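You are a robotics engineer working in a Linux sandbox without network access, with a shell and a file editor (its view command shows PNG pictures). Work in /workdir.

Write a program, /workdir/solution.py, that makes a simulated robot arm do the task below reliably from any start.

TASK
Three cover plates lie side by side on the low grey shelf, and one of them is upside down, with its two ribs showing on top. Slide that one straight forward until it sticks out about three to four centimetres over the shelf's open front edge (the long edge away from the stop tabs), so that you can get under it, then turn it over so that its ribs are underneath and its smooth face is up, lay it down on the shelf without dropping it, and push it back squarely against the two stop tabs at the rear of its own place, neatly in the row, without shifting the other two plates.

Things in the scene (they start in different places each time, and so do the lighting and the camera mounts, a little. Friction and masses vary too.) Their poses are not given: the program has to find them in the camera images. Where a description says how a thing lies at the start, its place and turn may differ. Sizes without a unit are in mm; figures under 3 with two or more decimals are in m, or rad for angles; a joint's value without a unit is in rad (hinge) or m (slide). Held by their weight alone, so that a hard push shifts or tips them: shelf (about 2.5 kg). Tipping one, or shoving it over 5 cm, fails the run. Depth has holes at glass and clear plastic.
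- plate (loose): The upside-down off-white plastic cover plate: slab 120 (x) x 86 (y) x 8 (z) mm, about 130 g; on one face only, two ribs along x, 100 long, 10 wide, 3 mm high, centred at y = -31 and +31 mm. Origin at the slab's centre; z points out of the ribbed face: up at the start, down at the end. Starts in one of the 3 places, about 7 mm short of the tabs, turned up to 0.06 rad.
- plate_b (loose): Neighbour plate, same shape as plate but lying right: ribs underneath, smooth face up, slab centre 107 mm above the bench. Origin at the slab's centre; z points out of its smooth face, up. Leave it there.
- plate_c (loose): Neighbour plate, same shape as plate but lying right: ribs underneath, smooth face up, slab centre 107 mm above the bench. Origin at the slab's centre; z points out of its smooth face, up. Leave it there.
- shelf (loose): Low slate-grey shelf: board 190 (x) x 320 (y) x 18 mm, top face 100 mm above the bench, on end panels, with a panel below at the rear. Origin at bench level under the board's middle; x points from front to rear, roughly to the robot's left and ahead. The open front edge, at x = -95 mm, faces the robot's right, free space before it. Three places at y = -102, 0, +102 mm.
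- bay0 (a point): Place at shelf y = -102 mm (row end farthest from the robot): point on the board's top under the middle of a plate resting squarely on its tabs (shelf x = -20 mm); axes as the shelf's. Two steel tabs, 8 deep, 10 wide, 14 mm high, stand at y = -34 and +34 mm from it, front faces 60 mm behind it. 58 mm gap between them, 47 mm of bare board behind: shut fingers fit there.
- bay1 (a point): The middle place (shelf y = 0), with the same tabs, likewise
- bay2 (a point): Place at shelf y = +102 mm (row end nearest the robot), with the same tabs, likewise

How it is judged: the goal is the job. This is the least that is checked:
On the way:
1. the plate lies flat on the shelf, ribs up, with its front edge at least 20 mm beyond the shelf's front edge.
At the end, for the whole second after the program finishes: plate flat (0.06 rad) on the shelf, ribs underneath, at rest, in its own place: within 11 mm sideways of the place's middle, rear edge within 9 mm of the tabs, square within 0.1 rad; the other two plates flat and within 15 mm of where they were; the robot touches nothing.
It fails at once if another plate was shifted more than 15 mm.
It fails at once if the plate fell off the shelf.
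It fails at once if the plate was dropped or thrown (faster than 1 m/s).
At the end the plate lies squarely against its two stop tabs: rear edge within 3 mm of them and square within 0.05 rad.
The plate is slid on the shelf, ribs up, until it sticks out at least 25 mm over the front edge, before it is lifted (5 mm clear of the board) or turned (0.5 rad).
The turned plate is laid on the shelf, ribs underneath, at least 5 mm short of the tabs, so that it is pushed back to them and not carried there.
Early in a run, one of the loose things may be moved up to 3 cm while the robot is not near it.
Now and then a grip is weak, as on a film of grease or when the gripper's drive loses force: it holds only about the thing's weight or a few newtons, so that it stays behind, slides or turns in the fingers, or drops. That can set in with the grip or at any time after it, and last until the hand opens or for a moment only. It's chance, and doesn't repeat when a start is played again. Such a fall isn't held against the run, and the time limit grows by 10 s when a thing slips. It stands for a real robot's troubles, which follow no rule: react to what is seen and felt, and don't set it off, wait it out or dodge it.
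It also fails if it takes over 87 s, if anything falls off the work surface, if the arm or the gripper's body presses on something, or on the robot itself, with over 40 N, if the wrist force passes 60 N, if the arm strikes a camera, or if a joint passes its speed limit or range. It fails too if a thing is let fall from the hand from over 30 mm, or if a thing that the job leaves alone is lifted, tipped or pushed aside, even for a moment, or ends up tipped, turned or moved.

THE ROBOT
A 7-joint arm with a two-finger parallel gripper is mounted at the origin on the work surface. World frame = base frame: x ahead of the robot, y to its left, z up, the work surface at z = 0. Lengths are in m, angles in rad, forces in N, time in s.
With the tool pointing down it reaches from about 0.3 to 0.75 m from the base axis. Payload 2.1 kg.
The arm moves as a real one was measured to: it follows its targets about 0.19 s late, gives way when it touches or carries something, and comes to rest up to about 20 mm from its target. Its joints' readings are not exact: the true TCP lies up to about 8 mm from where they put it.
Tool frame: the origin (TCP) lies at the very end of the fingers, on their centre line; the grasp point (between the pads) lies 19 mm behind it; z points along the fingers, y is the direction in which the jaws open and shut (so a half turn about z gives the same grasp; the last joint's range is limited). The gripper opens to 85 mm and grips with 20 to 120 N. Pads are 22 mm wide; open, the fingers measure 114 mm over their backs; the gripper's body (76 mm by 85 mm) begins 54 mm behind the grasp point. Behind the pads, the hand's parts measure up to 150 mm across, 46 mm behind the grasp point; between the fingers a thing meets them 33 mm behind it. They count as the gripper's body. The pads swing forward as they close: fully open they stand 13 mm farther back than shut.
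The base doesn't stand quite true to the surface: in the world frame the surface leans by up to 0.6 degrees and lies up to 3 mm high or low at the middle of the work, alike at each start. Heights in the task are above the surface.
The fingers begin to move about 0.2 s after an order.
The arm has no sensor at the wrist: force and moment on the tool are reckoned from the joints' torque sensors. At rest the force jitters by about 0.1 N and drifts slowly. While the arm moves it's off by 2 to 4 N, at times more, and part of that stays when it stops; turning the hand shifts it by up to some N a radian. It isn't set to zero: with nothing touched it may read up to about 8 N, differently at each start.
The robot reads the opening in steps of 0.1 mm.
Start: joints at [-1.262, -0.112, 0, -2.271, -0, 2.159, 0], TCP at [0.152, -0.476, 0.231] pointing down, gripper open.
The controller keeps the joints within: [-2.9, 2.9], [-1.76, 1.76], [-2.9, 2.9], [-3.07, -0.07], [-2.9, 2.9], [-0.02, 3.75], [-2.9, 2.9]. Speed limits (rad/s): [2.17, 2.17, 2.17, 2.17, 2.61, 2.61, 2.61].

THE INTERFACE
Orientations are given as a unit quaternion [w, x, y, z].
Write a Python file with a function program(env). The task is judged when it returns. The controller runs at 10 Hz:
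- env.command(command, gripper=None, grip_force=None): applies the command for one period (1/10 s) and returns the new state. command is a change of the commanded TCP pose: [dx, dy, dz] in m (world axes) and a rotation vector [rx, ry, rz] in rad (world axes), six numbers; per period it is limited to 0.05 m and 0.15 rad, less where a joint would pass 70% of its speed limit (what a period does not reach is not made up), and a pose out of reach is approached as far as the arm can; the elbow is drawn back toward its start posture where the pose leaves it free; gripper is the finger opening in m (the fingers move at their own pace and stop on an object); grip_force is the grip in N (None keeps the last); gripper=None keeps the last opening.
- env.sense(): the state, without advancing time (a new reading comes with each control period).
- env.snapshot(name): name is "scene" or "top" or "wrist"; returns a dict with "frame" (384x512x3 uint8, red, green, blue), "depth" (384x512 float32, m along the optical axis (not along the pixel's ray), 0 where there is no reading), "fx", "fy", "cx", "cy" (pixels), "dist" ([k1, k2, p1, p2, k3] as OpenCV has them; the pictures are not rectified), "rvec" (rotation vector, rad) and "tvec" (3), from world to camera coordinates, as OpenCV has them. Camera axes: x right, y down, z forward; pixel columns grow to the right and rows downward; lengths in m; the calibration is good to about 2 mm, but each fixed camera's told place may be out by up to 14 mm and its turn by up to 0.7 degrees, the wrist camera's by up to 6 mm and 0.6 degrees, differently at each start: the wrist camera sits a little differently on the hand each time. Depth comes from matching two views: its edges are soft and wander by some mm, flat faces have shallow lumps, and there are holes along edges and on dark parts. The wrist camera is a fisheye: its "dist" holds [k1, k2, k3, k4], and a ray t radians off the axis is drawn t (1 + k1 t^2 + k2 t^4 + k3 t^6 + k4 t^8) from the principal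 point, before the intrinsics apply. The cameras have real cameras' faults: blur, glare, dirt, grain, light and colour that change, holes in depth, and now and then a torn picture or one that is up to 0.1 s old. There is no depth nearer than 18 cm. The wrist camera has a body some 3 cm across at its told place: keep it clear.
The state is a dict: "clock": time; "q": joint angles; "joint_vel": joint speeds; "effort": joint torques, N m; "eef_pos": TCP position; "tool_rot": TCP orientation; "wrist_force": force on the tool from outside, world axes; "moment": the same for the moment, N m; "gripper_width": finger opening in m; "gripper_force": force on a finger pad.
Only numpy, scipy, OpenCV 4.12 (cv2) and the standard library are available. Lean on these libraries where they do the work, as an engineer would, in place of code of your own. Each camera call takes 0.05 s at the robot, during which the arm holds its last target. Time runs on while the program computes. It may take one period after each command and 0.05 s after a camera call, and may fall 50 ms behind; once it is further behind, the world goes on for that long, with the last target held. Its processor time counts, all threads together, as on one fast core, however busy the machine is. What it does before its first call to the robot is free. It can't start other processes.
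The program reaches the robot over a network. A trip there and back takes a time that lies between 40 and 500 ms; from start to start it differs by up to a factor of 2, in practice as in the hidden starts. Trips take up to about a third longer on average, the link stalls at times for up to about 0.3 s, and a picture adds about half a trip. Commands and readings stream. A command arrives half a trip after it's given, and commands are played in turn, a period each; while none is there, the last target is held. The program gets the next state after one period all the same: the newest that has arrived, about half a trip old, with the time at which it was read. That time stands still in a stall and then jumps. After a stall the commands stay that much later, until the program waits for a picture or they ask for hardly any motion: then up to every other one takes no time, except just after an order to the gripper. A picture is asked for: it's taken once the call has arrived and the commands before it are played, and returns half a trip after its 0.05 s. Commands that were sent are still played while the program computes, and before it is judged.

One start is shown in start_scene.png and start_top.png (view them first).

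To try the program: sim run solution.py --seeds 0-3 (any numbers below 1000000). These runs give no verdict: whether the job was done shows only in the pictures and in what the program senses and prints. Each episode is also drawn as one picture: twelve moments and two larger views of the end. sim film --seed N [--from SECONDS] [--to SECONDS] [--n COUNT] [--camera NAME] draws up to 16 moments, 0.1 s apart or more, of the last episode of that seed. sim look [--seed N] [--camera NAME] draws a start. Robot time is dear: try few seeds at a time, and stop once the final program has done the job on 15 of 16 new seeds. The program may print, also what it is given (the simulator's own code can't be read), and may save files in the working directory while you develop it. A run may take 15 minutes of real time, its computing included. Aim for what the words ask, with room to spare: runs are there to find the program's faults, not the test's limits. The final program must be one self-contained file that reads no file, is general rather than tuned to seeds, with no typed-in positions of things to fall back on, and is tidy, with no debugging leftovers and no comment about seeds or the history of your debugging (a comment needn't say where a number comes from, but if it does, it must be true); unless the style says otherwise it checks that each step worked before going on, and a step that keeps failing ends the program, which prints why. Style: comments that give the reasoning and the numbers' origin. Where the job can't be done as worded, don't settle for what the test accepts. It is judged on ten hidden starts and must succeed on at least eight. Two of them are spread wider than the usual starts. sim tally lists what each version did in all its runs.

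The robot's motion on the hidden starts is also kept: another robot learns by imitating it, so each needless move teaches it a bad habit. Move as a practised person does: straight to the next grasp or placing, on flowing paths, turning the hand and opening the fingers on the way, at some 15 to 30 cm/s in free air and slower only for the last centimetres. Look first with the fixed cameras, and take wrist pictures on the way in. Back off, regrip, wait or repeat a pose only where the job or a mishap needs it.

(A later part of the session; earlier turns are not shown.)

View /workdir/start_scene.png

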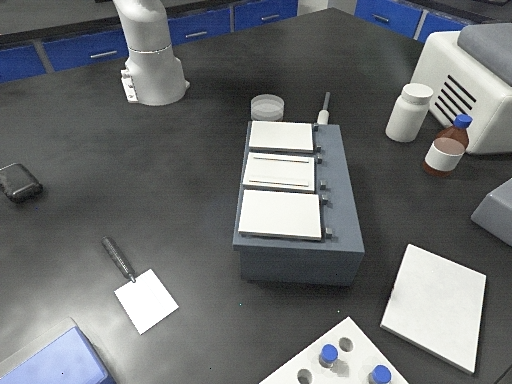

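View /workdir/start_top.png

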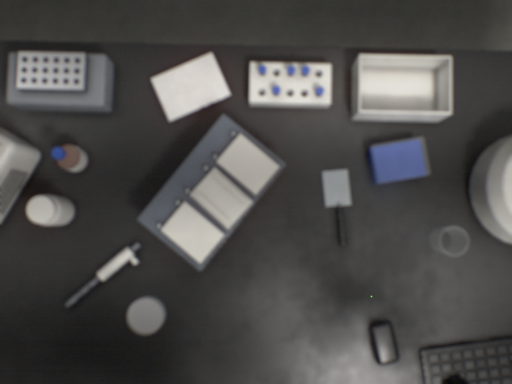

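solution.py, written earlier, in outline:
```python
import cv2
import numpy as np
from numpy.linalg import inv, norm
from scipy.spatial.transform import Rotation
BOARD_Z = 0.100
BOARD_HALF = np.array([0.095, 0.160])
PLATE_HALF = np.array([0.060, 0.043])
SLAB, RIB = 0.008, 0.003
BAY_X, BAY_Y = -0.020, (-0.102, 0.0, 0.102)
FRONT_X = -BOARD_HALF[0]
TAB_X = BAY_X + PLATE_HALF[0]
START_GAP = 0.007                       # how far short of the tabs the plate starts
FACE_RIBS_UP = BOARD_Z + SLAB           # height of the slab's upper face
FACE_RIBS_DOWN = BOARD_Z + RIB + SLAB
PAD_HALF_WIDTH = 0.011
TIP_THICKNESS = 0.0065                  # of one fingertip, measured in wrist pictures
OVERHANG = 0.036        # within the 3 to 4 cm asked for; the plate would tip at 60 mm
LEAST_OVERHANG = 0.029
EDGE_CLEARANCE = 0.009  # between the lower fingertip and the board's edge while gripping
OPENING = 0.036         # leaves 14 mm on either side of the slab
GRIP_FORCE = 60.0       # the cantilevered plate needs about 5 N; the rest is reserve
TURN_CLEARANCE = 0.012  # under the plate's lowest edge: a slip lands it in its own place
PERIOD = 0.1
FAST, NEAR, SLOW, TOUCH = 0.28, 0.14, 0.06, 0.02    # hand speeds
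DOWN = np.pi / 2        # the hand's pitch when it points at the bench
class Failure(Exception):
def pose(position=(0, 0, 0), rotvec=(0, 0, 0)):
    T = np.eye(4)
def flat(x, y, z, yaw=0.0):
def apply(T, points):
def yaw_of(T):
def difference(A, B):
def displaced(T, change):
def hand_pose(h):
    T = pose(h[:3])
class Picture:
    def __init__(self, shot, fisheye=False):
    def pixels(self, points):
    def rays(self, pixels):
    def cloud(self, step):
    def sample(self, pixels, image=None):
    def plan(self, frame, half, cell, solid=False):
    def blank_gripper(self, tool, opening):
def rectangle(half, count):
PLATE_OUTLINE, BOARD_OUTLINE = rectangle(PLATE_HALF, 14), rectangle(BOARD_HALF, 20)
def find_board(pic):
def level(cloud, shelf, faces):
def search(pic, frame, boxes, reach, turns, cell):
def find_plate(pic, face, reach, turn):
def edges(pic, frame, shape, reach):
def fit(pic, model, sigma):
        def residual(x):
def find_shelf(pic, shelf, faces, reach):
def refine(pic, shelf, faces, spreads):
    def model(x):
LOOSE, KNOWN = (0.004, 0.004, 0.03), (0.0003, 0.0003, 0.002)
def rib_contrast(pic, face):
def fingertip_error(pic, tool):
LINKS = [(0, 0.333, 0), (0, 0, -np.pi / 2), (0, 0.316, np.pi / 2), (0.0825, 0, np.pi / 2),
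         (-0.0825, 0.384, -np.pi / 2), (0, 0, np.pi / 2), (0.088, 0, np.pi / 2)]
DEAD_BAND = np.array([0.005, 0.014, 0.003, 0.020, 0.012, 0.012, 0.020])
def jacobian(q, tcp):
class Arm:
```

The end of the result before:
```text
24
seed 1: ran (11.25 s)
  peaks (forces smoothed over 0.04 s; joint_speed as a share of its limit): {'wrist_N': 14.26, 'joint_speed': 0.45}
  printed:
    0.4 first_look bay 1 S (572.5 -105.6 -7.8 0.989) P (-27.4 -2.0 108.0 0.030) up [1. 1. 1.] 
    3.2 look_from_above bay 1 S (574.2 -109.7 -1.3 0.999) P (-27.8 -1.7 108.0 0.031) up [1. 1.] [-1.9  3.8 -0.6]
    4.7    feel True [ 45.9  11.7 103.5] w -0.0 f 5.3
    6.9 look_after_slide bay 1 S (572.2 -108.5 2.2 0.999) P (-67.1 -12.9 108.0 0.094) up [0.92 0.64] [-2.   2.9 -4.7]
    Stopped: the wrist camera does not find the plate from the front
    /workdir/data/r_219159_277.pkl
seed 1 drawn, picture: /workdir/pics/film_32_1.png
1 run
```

```bash
cd /workdir/dev; cat > t.py <<'E'
import sys,pickle,glob;sys.path.insert(0,'..')
from solution import *
np.set_printoptions(precision=1,suppress=True,linewidth=220)
def load(n=None):
    fs=sorted(glob.glob('../data/r_*%s*'%(n or '')));return pickle.load(open(fs[-1],'rb'))
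def tool_of(s):
    T=pose(s['eef_pos']);T[:3,:3]=Rotation.from_quat(np.roll(s['tool_rot'],-1)).as_matrix();return T
if __name__=='__main__':
  log,shots=load(sys.argv[1] if len(sys.argv)>1 else None)
  t0,t1=(float(a) for a in sys.argv[2:4]) if len(sys.argv)>2 else (0,99)
  for tag,g,off,s,c,op,S in log:
    if not t0<=s['clock']<=t1: continue
    T=tool_of(s);Si=inv(S);R=Si[:3,:3]
    print('%.1f'%s['clock'],tag[-12:],'g',apply(Si,g[:3])*1000,'m',apply(Si,T[:3,3])*1000,'r',np.round(R@difference(T,hand_pose(g))[3:]*1000),'off',R@off[:3]*1000,'F',R@s['wrist_force'],'%.1f %.0f'%(s['gripper_width']*1000,s['gripper_force']))
  o=[s[1]['frame'][...,::-1] for s in shots[1:]]
  while len(o)%4:o.append(o[0]*0)
  cv2.imwrite('../m.png',np.vstack([np.hstack(o[i:i+4]) for i in range(0,len(o),4)]))
E
python3 t.py | tr -s ' '
cat > fl.py <<'E'
from t import *
import solution,time
class E:
    def __init__(s,d):s.d=d;s.n=0
    def sense(s):return s.d['s']
    def snapshot(s,n):s.n+=1;return s.d[n]
rc=rib_contrast;L=[]
solution.rib_contrast=lambda *a:(L.append(rc(*a)),L[-1])[1]
for f in sorted(glob.glob('../data/g_*')):
    e=E(pickle.load(open(f,'rb')));j=Job(e);t=time.process_time()
    try:j.first_look()
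    except Failure as x:print(x,f,L[-3:]);continue
    print(f[-10:],e.n,'%.2f'%(time.process_time()-t),j.bay,j.shelf[:3,3]*1000,'%.0f'%np.degrees(yaw_of(j.shelf)),np.array(sorted(L[-3:]))*100,*[np.r_[(F[:2,3]-(0,y))*1000,yaw_of(F)*100] for F,y in zip(j.faces,BAY_Y)])
E
python3 fl.py
```

View /workdir/m.png

```text
0.5 slide_out g [-540.6 148. 236.7] m [-540.6 148. 236.7] r [ 4. -3. 0.] off [0. 0. 0.] F [-2. -1. -0.6] 85.3 0
0.6 slide_out g [-538.3 147.5 236.5] m [-540.6 148. 236.7] r [ 4. -3. -3.] off [-0. -0. 0.] F [-1.9 -0.8 -0.4] 85.3 0
0.7 slide_out g [-529.3 145.3 235.7] m [-540.1 148.3 236.1] r [ 5. -4. -14.] off [-0. -0. 0.] F [-2.4 -0.7 -0.2] 85.3 0
0.8 slide_out g [-511.2 141. 234. ] m [-537.3 148.1 234.1] r [ 7. -6. -33.] off [-0.1 0.2 -0.2] F [-3.1 0.3 -0.2] 75.5 0
0.9 slide_out g [-486.3 135. 231.8] m [-529.3 144.9 231.1] r [ 7. -8. -52.] off [-0.3 0.5 -0.8] F [-3.4 0.5 -0.4] 61.5 0
1.0 slide_out g [-459.2 128.5 229.4] m [-510.8 137.8 227.8] r [ 7. -11. -63.] off [-0.5 0.4 -1.5] F [-3.2 0.8 0.5] 45.2 0
1.1 slide_out g [-432. 122.1 227. ] m [-490.4 130.8 225.9] r [ 7. -12. -72.] off [-0.4 0. -1.9] F [-3. -0.8 0.1] 32.1 0
1.2 slide_out g [-404.9 115.6 224.6] m [-458.5 121.4 224.3] r [ 6. -11. -69.] off [-0.4 -0.3 -2.3] F [-1.2 -0.8 0.2] 13.6 0
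1.3 slide_out g [-377.8 109.1 222.1] m [-430.8 114.8 223.4] r [ 6. -9. -71.] off [-0.7 -0.6 -2.5] F [-1.2 -0.7 1.1] 0.3 0
1.4 slide_out g [-350.6 102.6 219.7] m [-405.3 109.7 222.3] r [ 5. -7. -75.] off [-0.9 -0.9 -2.6] F [-1.5 -1.3 1.2] 0.0 0
1.5 slide_out g [-323.5 96.1 217.3] m [-384.6 105.9 221.2] r [ 5. -6. -84.] off [-1.2 -1.1 -2.7] F [-1.2 -1. -0.4] 0.0 0
1.6 slide_out g [-296.4 89.6 214.9] m [-347.8 99.3 218.5] r [ 4. -4. -72.] off [-1.1 -1.4 -2.7] F [-0.3 -1.3 -0.8] 0.0 0
1.7 slide_out g [-269.2 83.2 212.5] m [-323.4 95. 216.5] r [ 3. -2. -76.] off [-1.2 -1.5 -2.8] F [-0.4 -1.2 -0.3] 0.0 0
1.8 slide_out g [-242.1 76.7 210. ] m [-297.4 90.4 214.5] r [ 2. 1. -77.] off [-1.5 -1.4 -2.8] F [-0.9 -0.1 -0.9] 0.0 0
1.9 slide_out g [-215. 70.2 207.6] m [-271.3 86.4 213.6] r [ -0. 4. -78.] off [-1. -1.5 -2.8] F [-0.9 -1.1 -0.3] 0.0 0
2.0 slide_out g [-187.8 63.7 205.2] m [-244.8 83.1 212.5] r [ -4. 8. -79.] off [-0.7 -1.4 -2.8] F [ 0.3 -1.1 1.4] 0.0 0
2.1 slide_out g [-160.7 57.2 202.8] m [-216. 80.2 208.4] r [ -5. 9. -76.] off [-0.4 -1.2 -2.7] F [ 0.3 -0.5 -1.2] 0.0 0
2.2 slide_out g [-133.6 50.7 200.4] m [-191.5 74.9 205.7] r [-10. 7. -80.] off [ 0. -0.7 -2.7] F [ 0.1 0. -2.3] 0.0 0
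2.3 slide_out g [-106.5 44.3 197.9] m [-164.4 65.5 205.7] r [-17. -1. -83.] off [ 0.2 -0.3 -2.7] F [ 1.4 -0. -0.8] 0.0 0
2.4 slide_out g [-79.3 37.8 195.5] m [-137.8 55.7 206.9] r [-23. -6. -83.] off [ 0.5 0. -2.6] F [ 1.7 -0.7 -0.4] 0.0 0
2.5 slide_out g [-53.8 31.7 193.3] m [-112.2 47.1 206.7] r [-27. -3. -77.] off [ 0.6 0.1 -2.3] F [ 1.2 0.2 -0.4] 0.0 0
2.6 slide_out g [-33.8 26.9 191.5] m [-86.5 39.8 204.8] r [-30. 1. -64.] off [ 0.8 0.1 -1.9] F [ 1.8 -0.1 -0.9] 0.0 0
2.7 slide_out g [-22.2 24.1 190.4] m [-61.1 33.3 202. ] r [-32. 2. -43.] off [ 0.8 0.1 -1.4] F [ 2. -0.5 -0.4] 0.0 0
2.8 slide_out g [-18. 23.1 190.1] m [-37.2 27.4 198.5] r [-32. -1. -18.] off [ 1. -0. -0.9] F [ 3.2 0.3 -0.9] 0.0 0
2.9 e_out.settle g [-17.4 23. 190. ] m [-25. 24.3 196. ] r [-30. -5. -6.] off [ 0.8 0. -0.2] F [ 3.2 -0.3 -0.4] 0.0 0
3.0 e_out.settle g [-17.4 23. 190. ] m [-14.7 21. 192.9] r [-26. -11. 4.] off [ 1. -0.1 0.6] F [ 2.2 0.3 -0.3] 0.0 0
3.3 ide_out.feel g [-14.6 26.7 183.5] m [-12.4 19. 183.8] r [-25. -13. -1.] off [ 2.8 -1. 0.9] F [ 2.6 0.6 -0.1] 0.0 0
3.4 ide_out.feel g [-13.7 26.4 182.8] m [-12.1 18.8 183.9] r [-25. -13. -1.] off [ 3.7 -4.1 1.1] F [2.6 0.8 0.1] 0.0 0
3.5 ide_out.feel g [-10.1 24.8 180.4] m [-12.3 19.1 183.6] r [-24. -12. -2.] off [ 4.2 -6. 1.3] F [ 2.9 0.5 -0.2] 0.0 0
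3.6 ide_out.feel g [ -2.7 21.7 175.5] m [-12.5 20.2 182.4] r [-18. -9. -2.] off [ 4.1 -7.1 1.6] F [ 2.7 -0.4 -0. ] 0.0 0
3.7 ide_out.feel g [ 7.4 17.5 168.8] m [-10.4 21.1 180.3] r [-11. -8. -2.] off [ 3.5 -7.5 1.7] F [ 2. -0.2 -0.3] 0.0 0
3.8 ide_out.feel g [ 18.4 12.8 161.5] m [ -3.8 21. 176.3] r [-6. -6. -2.] off [ 3.2 -7.3 1.6] F [ 2.2 0.5 -0.8] 0.0 0
3.9 ide_out.feel g [ 29.3 8.2 154.2] m [ 2.8 20.2 172.2] r [-2. -4. -2.] off [ 3.2 -7. 1.7] F [2.1 0.4 0.1] 0.0 0
4.0 ide_out.feel g [ 39.2 4.1 147. ] m [ 15.7 17.6 164. ] r [ 4. -1. -1.] off [ 2.7 -6.5 2.1] F [ 2.2 0.7 -0.3] 0.0 0
4.1 ide_out.feel g [ 46.3 1.1 140.1] m [ 25.7 14.8 157.3] r [ 9. 1. -1.] off [ 2.9 -5.9 2.1] F [ 2.2 -0.4 -0.9] 0.0 0
4.2 ide_out.feel g [ 49.8 -0.4 133.7] m [ 34.9 11.7 150.3] r [13. 3. 0.] off [ 2.9 -5.2 2.2] F [ 2.2 -0.5 -1.1] 0.0 0
4.3 ide_out.feel g [ 50.7 -0.8 127.6] m [ 42.8 8.6 142.5] r [19. 5. 1.] off [ 2.9 -4.3 2.3] F [ 2.5 0.3 -0.4] 0.0 0
4.4 ide_out.feel g [ 50.7 -0.8 121.6] m [ 47.4 7.5 132.6] r [29. 9. 1.] off [ 3.1 -3.4 2.2] F [ 2.3 -0.8 -0.3] 0.0 0
4.5 ide_out.feel g [ 50.7 -0.8 116. ] m [ 47.3 9.4 122.9] r [40. 13. 1.] off [ 2.8 -1.9 2.2] F [ 2.2 -0.7 -0.9] 0.0 0
4.6 ide_out.feel g [ 50.7 -0.8 111.5] m [ 46.3 11.4 111.6] r [51. 18. 1.] off [2.1 0.3 2.2] F [ 2.3 -1. -0.1] 0.0 0
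4.7 ide_out.feel g [ 50.7 -0.8 108.2] m [ 45.9 11.7 103.5] r [55. 20. -0.] off [1.1 2.9 2.2] F [ 1.8 -0.2 10.3] -0.0 5
4.8 slide_out g [ 50.8 -3. 100. ] m [ 47. 7.3 100.5] r [46. 18. 0.] off [0.1 5.5 2.2] F [1.9 1.1 7.5] 0.0 4
4.9 slide_out g [ 50.6 -3. 100.1] m [ 48. 5.2 100.4] r [37. 15. 1.] off [-0.5 7.2 0. ] F [1.2 1.6 9. ] 0.0 5
5.0 slide_out g [ 50. -3. 100.4] m [ 49.3 2.3 100.4] r [25. 10. 1.] off [-0.9 8.5 -0.3] F [1.2 1.4 9.8] 0.0 5
5.1 slide_out g [ 48.6 -3. 100.9] m [ 50.6 -0.9 100.7] r [12. 6. 1.] off [-0.8 9. -0.1] F [2. 1.2 7.8] -0.0 4
5.2 slide_out g [ 45.8 -3. 101.5] m [ 51.7 -4.5 101. ] r [-1. 1. 1.] off [-0.4 8.5 0.1] F [3.4 1.3 4.4] -0.0 2
5.3 slide_out g [ 41.6 -3. 101.8] m [ 51.8 -7.7 101.2] r [-13. -2. -1.] off [0.4 7.1 0.3] F [3.6 1.3 3.3] -0.0 1
5.4 slide_out g [ 36.3 -3. 102. ] m [ 50.7 -9.9 101.2] r [-19. -3. -3.] off [1.4 5.5 0.2] F [3.8 0.7 3.9] -0.0 2
5.5 slide_out g [ 30.4 -3. 102. ] m [ 47.4 -11.4 101.2] r [-22. -2. -5.] off [2.5 3.9 0.1] F [4.9 0.1 3.9] -0.0 1
5.6 slide_out g [ 24.4 -3. 102. ] m [ 41.2 -12.2 101.2] r [-22. 2. -7.] off [ 3.4 2.4 -0.1] F [4.4 0.3 3.6] -0.0 2
5.7 slide_out g [ 18.4 -3. 102. ] m [ 32.3 -12.6 101.2] r [-20. 5. -9.] off [ 3.7 0.9 -0.2] F [4. 0.2 3.7] -0.0 1
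5.8 slide_out g [ 12.4 -3. 102. ] m [ 24.2 -12.4 101.2] r [-17. 7. -11.] off [ 3.1 -0.7 -0.3] F [ 3.6 -0.8 2.9] -0.0 1
5.9 slide_out g [ 6.5 -3. 102. ] m [ 16.2 -11.6 101.2] r [-13. 9. -11.] off [ 3.3 -2.3 -0.5] F [ 3.7 -0.2 2.5] -0.0 1
6.0 slide_out g [ 1.2 -3. 102. ] m [ 9.5 -9.7 101.2] r [-9. 9. -9.] off [ 2.9 -3.6 -0.6] F [ 3.1 -0.7 2.3] -0.0 1
6.1 slide_out g [ -2.4 -3. 102. ] m [ 5.4 -7.3 101.2] r [-6. 8. -4.] off [ 3.3 -4.7 -0.8] F [ 3.3 -0.6 1.8] -0.0 1
6.2 slide_out g [ -4.1 -3. 102. ] m [ 3.1 -5.2 101.2] r [-4. 7. 0.] off [ 3.2 -4.9 -0.9] F [ 3.3 -0.4 1.7] -0.0 1
6.3 e_out.settle g [ -4.5 -3. 102. ] m [ 0.8 -2.8 101.3] r [-2. 5. 5.] off [ 3. -4.5 -1. ] F [3.3 0.1 1.4] -0.0 1
6.4 e_out.settle g [ -4.5 -3. 102. ] m [ -1.2 -1. 101.3] r [0. 3. 7.] off [ 3.4 -3.9 -1.1] F [3.3 0.2 1.3] -0.0 1
6.5 e_out.settle g [ -4.5 -3. 102. ] m [ -2.7 0.1 101.3] r [1. 2. 7.] off [ 3.8 -3.1 -1.3] F [ 3.4 -0.1 1.1] -0.0 1
6.6 e_out.settle g [ -4.5 -3. 102. ] m [ -3.2 0.4 101.3] r [1. 1. 6.] off [ 3.9 -2.3 -1.4] F [ 3.6 -0.2 1.2] -0.0 1
7.0 grasp g [ -4.5 -3. 102. ] m [ -5.5 -0.7 101.3] r [ 2. -1. 1.] off [ 3.9 -1.8 -1.5] F [ 4.2 -0. 1.3] -0.0 1
7.1 grasp g [ -4.3 -3. 103.1] m [ -5.6 -0.8 101.3] r [ 1. -1. 1.] off [ 3.5 -0.8 -1.8] F [ 4.2 -0.1 1.6] -0.0 1
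7.2 grasp g [ -3.3 -3. 107.7] m [ -5.7 -0.8 101.5] r [ 1. -1. 0.] off [ 3.3 -0.3 -1.9] F [3.9 0.1 0.3] -0.0 0
7.3 grasp g [ -3.3 -3. 116.9] m [ -5.9 -1.4 102.4] r [-0. 4. -1.] off [ 3. 0. -2.1] F [ 3.3 0.2 -1.4] 0.0 0
7.4 grasp g [ -8.4 -3. 129.5] m [ -5. -5.2 108.2] r [-10. 21. -4.] off [ 2.6 0.1 -2.5] F [ 1.9 -0. -1.2] 0.0 0
7.5 grasp g [-20.5 -3.1 142.4] m [ -4.2 -8.1 115.2] r [-17. 58. -5.] off [ 2.5 -0.9 -2.4] F [ 2.7 0. -1. ] 0.0 0
7.6 grasp g [-36.1 -3.3 152.4] m [ -6.1 -7.9 124.4] r [-11. 101. -6.] off [ 2.8 -1.9 -2.6] F [ 3.8 0. -0.8] 0.0 0
7.7 grasp g [-49.9 -3.8 158. ] m [-13.6 -8.3 134.6] r [ -4. 127. -6.] off [ 3.4 -2.3 -2.9] F [ 4.9 -0.7 -1.1] 8.4 0
7.8 grasp g [-60.5 -4.4 159.8] m [-27.7 -10.1 144.5] r [ -2. 139. -8.] off [ 4. -2.6 -3.2] F [ 4. -1.4 0.4] 23.3 0
7.9 grasp g [-69.6 -5.2 160. ] m [-41.2 -11.4 150.9] r [ -2. 160. -10.] off [ 4.3 -3. -3.4] F [ 2.8 -1.5 0.2] 34.5 0
8.0 grasp g [-78.5 -5.9 160. ] m [-61.9 -12. 157.2] r [ -1. 152. -14.] off [ 4.5 -3.6 -3.6] F [ 1.5 -2.6 1.5] 36.0 0
8.1 grasp g [-87.4 -6.7 160. ] m [-76.2 -11.4 158.7] r [ -0. 156. -16.] off [ 3.9 -4.1 -3.5] F [ 1.6 -0.9 1.4] 36.0 0
8.2 grasp g [-96.3 -7.4 160. ] m [-88.1 -9.7 158.2] r [ 1. 155. -17.] off [ 3.4 -4.5 -3.5] F [ 2.3 -1.3 0.6] 36.0 0
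8.3 grasp g [-105.3 -8.2 160. ] m [-96. -7.3 158.5] r [ 3. 171. -17.] off [ 2.8 -4.7 -3.6] F [ 0.7 -0.7 0. ] 36.0 0
8.4 grasp g [-114.2 -8.9 160. ] m [-105.2 -2.3 159.2] r [ 11. 169. -14.] off [ 1.9 -4.7 -3.7] F [ 0.7 -1.1 1.3] 36.0 0
8.5 grasp g [-123.1 -9.7 160. ] m [-112.9 2.8 157.6] r [ 21. 171. -10.] off [ 1. -4.2 -3.8] F [ 0.6 -1. 0.8] 36.0 0
8.6 grasp g [-132. -10.4 160. ] m [-120. 5.5 155.5] r [ 25. 171. -7.] off [ 0.3 -3.3 -3.9] F [ 0.1 0.1 -0.5] 36.0 0
8.7 grasp g [-140.9 -11.2 160. ] m [-127.1 2.8 156.5] r [ 21. 166. -6.] off [-0.2 -2.1 -4.3] F [-0.4 0.4 -0.6] 36.0 0
8.8 grasp g [-149.4 -11.9 160. ] m [-133.4 -1.4 159.2] r [ 14. 168. -5.] off [-0.6 -1.3 -4.6] F [ 0.7 0.2 -0.4] 36.0 0
8.9 grasp g [-156.1 -12.5 160. ] m [-141.2 -5. 161.5] r [ 9. 153. -4.] off [-0.8 -0.8 -4.6] F [-0.7 -0. 0.5] 36.0 0
9.0 grasp g [-160.1 -12.8 160. ] m [-149.9 -7.4 162.2] r [ 6. 121. -4.] off [-0.9 -0.4 -4.4] F [-0.6 0.2 -0.8] 36.0 0
9.1 grasp g [-161.6 -12.9 160. ] m [-159.2 -9.4 161. ] r [ 3. 76. -5.] off [-1.3 -0.2 -4.1] F [-1.9 -1.3 -1. ] 36.0 0
9.2 grasp.settle g [-161.8 -12.9 160. ] m [-164.8 -11. 159. ] r [ 1. 41. -5.] off [-2.2 0. -4. ] F [-2.4 -1. 0.1] 36.0 0
406609.pkl 2 0.17 1 [ 572.5 -105.5   -7.9] 57 [ 0.3  0.8 27.6] [-26.1  -1.5   2. ] [-27.4  -2.1   3.1] [-25.8   0.5  -0.6]
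406619.pkl 2 0.05 2 [587.2  66.7  -7.2] 63 [ 0.1  0.2 21.3] [-25.6  -1.2   0.2] [-27.7   0.2   2.3] [-27.    1.4  -4. ]
406745.pkl 2 0.05 0 [506.5   9.1  -7. ] 53 [ 1.8  3.3 27.3] [-28.    0.7  -5.7] [-26.9   1.    0.4] [-27.4  -0.7  -2.5]
407291.pkl 2 0.06 0 [528.9   7.4   7. ] 52 [ 1.1  2.2 27.5] [-26.7   1.5   2.2] [-25.8   2.6  -3.4] [-25.6  -1.5  -2.6]
410499.pkl 2 0.05 2 [573.8 -20.1   7.5] 61 [ 0.4  0.6 22.7] [-27.8  -0.2  -2.2] [-28.4   1.9   0.8] [-26.    2.5  -4. ]
410542.pkl 2 0.05 1 [549.6 -17.7   0.5] 53 [ 0.3  2.3 27.2] [-26.   -1.4  -2.2] [-28.3  -1.6  -4.3] [-26.   -0.3  -0.5]
136401.pkl 2 0.05 2 [597.5 115.6   2.9] 56 [ 0.1  0.3 14.3] [-26.5   0.6  -1.4] [-27.9   3.2   0.2] [-27.8   0.9   3.1]
136415.pkl 2 0.05 1 [539.7  26.5   1.8] 67 [ 0.2  1.3 29.5] [-27.1  -1.5  -2.5] [-25.6   1.2   5. ] [-28.2  -0.3   1.4]
136459.pkl 2 0.05 1 [540.9 -74.6   2.9] 65 [ 1.   1.1 27.5] [-27.8   1.2   1.4] [-27.3   0.3   0.5] [-25.9  -0.7   2.5]
136486.pkl 2 0.05 0 [553.5 -40.8  -8. ] 64 [ 0.9  3.7 19. ] [-25.9   0.8  -4.4] [-28.1  -0.2  -0.4] [-26.2  -0.9   0.2]
140601.pkl 2 0.05 2 [559.6 -32.8  -6.1] 52 [ 0.2  0.3 24.8] [-25.9   0.9   1.8] [-28.8   4.1   0.2] [-27.7   1.8  -4.3]
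140635.pkl 2 0.05 0 [531.5 -25.6  -0.7] 65 [ 0.6  1.8 29.9] [-27.7  -1.8  -0.1] [-26.5   0.1  -2.5] [-28.5   0.4   0.5]
140699.pkl 2 0.05 1 [575.2  55.6 -11.7] 55 [ 0.2  0.9 13. ] [-25.9   1.8  -0.7] [-27.5  -1.   -4.8] [-28.2  -0.1   0.2]
140716.pkl 2 0.05 1 [611.7  54.   -3.1] 56 [ 0.2  0.3 27.2] [-25.4   1.3   1.6] [-27.9   2.   -6. ] [-28.2  -0.8  -0.4]
144765.pkl 2 0.05 0 [517.7  46.4  -2.5] 69 [ 0.4  1.4 16.9] [-26.7  -0.9   2.6] [-26.6  -2.9   0. ] [-26.8  -4.4  -3.3]
144786.pkl 2 0.05 0 [537.7 -69.4  -8.8] 58 [ 0.4  1.9 16.2] [-26.7  -0.4  -5.1] [-27.3  -0.5   1.8] [-27.4  -0.1   2.7]
144792.pkl 2 0.05 0 [604.6 136.3  -2.8] 66 [0.7 1.6 9.2] [-27.6  -2.1  -1.7] [-27.    0.1  -3. ] [-28.8  -1.1  -2.1]
144905.pkl 2 0.05 2 [550.3 -30.1 -13.2] 69 [ 0.2  0.5 13.5] [-28.    0.5  -1. ] [-27.1  -1.   -2.2] [-26.6   1.7  -2.7]
149113.pkl 2 0.05 2 [519.1 -88.5   6.9] 53 [ 0.1  0.4 20.1] [-26.    1.1   1. ] [-27.3   4.2   1.5] [-26.2   1.5  -4.6]
149161.pkl 2 0.05 2 [522.1 -83.3   0.7] 64 [ 0.1  0.2 18.3] [-26.3   1.   -0.5] [-26.   -0.7   0.1] [-27.    1.1   4.2]
149271.pkl 2 0.05 1 [578.5  28.9  -7.9] 58 [ 0.6  0.6 22.8] [-28.4   0.9  -2.3] [-27.1   2.4   0.2] [-25.9  -1.1  -0.1]
149385.pkl 2 0.05 1 [582.2 -53.2  -0.7] 63 [ 0.1  1.5 25.8] [-27.9  -1.9  -2.3] [-26.3  -0.4   2.5] [-27.9   1.3  -0.8]
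153345.pkl 2 0.05 2 [556.4  10.4  -2.8] 54 [ 0.   0.1 15. ] [-26.7  -2.8  -1.3] [-26.9  -1.2  -0.9] [-28.6   1.8  -3.6]
153397.pkl 2 0.05 1 [551.9 -53.7  -8.7] 62 [ 0.1  1.1 25.4] [-26.4   1.4  -0.3] [-27.    0.8  -4.8] [-26.3  -1.2   0.9]
153482.pkl 2 0.05 0 [597.6  43.6  -8.9] 65 [ 0.7  0.9 18. ] [-28.4   0.7   3.5] [-27.    3.6  -3.2] [-26.8   0.    1.1]
153656.pkl 2 0.05 0 [ 552.4 -133.4  -16.2] 58 [ 0.3  0.4 12.6] [-30.   -0.9   3.5] [-30.1  -2.8  -0.3] [-28.6  -1.    1.3]
157713.pkl 2 0.05 1 [584.3 -84.3  -4.8] 63 [ 0.2  0.2 21. ] [-26.1   1.9   0.7] [-27.    0.2   3.9] [-26.2   0.4  -1.5]
157720.pkl 2 0.05 0 [539.6  38.4  -7.5] 65 [1.2 2.4 9.3] [-27.7  -0.3   1.3] [-28.   -1.1   0.3] [-28.3  -4.6   2.3]
157783.pkl 2 0.05 2 [558.2  -3.1 -11.1] 57 [0. 0. 0.] [-26.5  -3.9  -1.4] [-26.9  -5.2   2.7] [-26.1  -0.7  -1.6]
157818.pkl 2 0.06 2 [565.    5.9  -9.5] 62 [ 0.1  0.4 25. ] [-28.3   1.6  -2.6] [-25.8  -2.2  -2.2] [-28.5   2.9   4.4]
```

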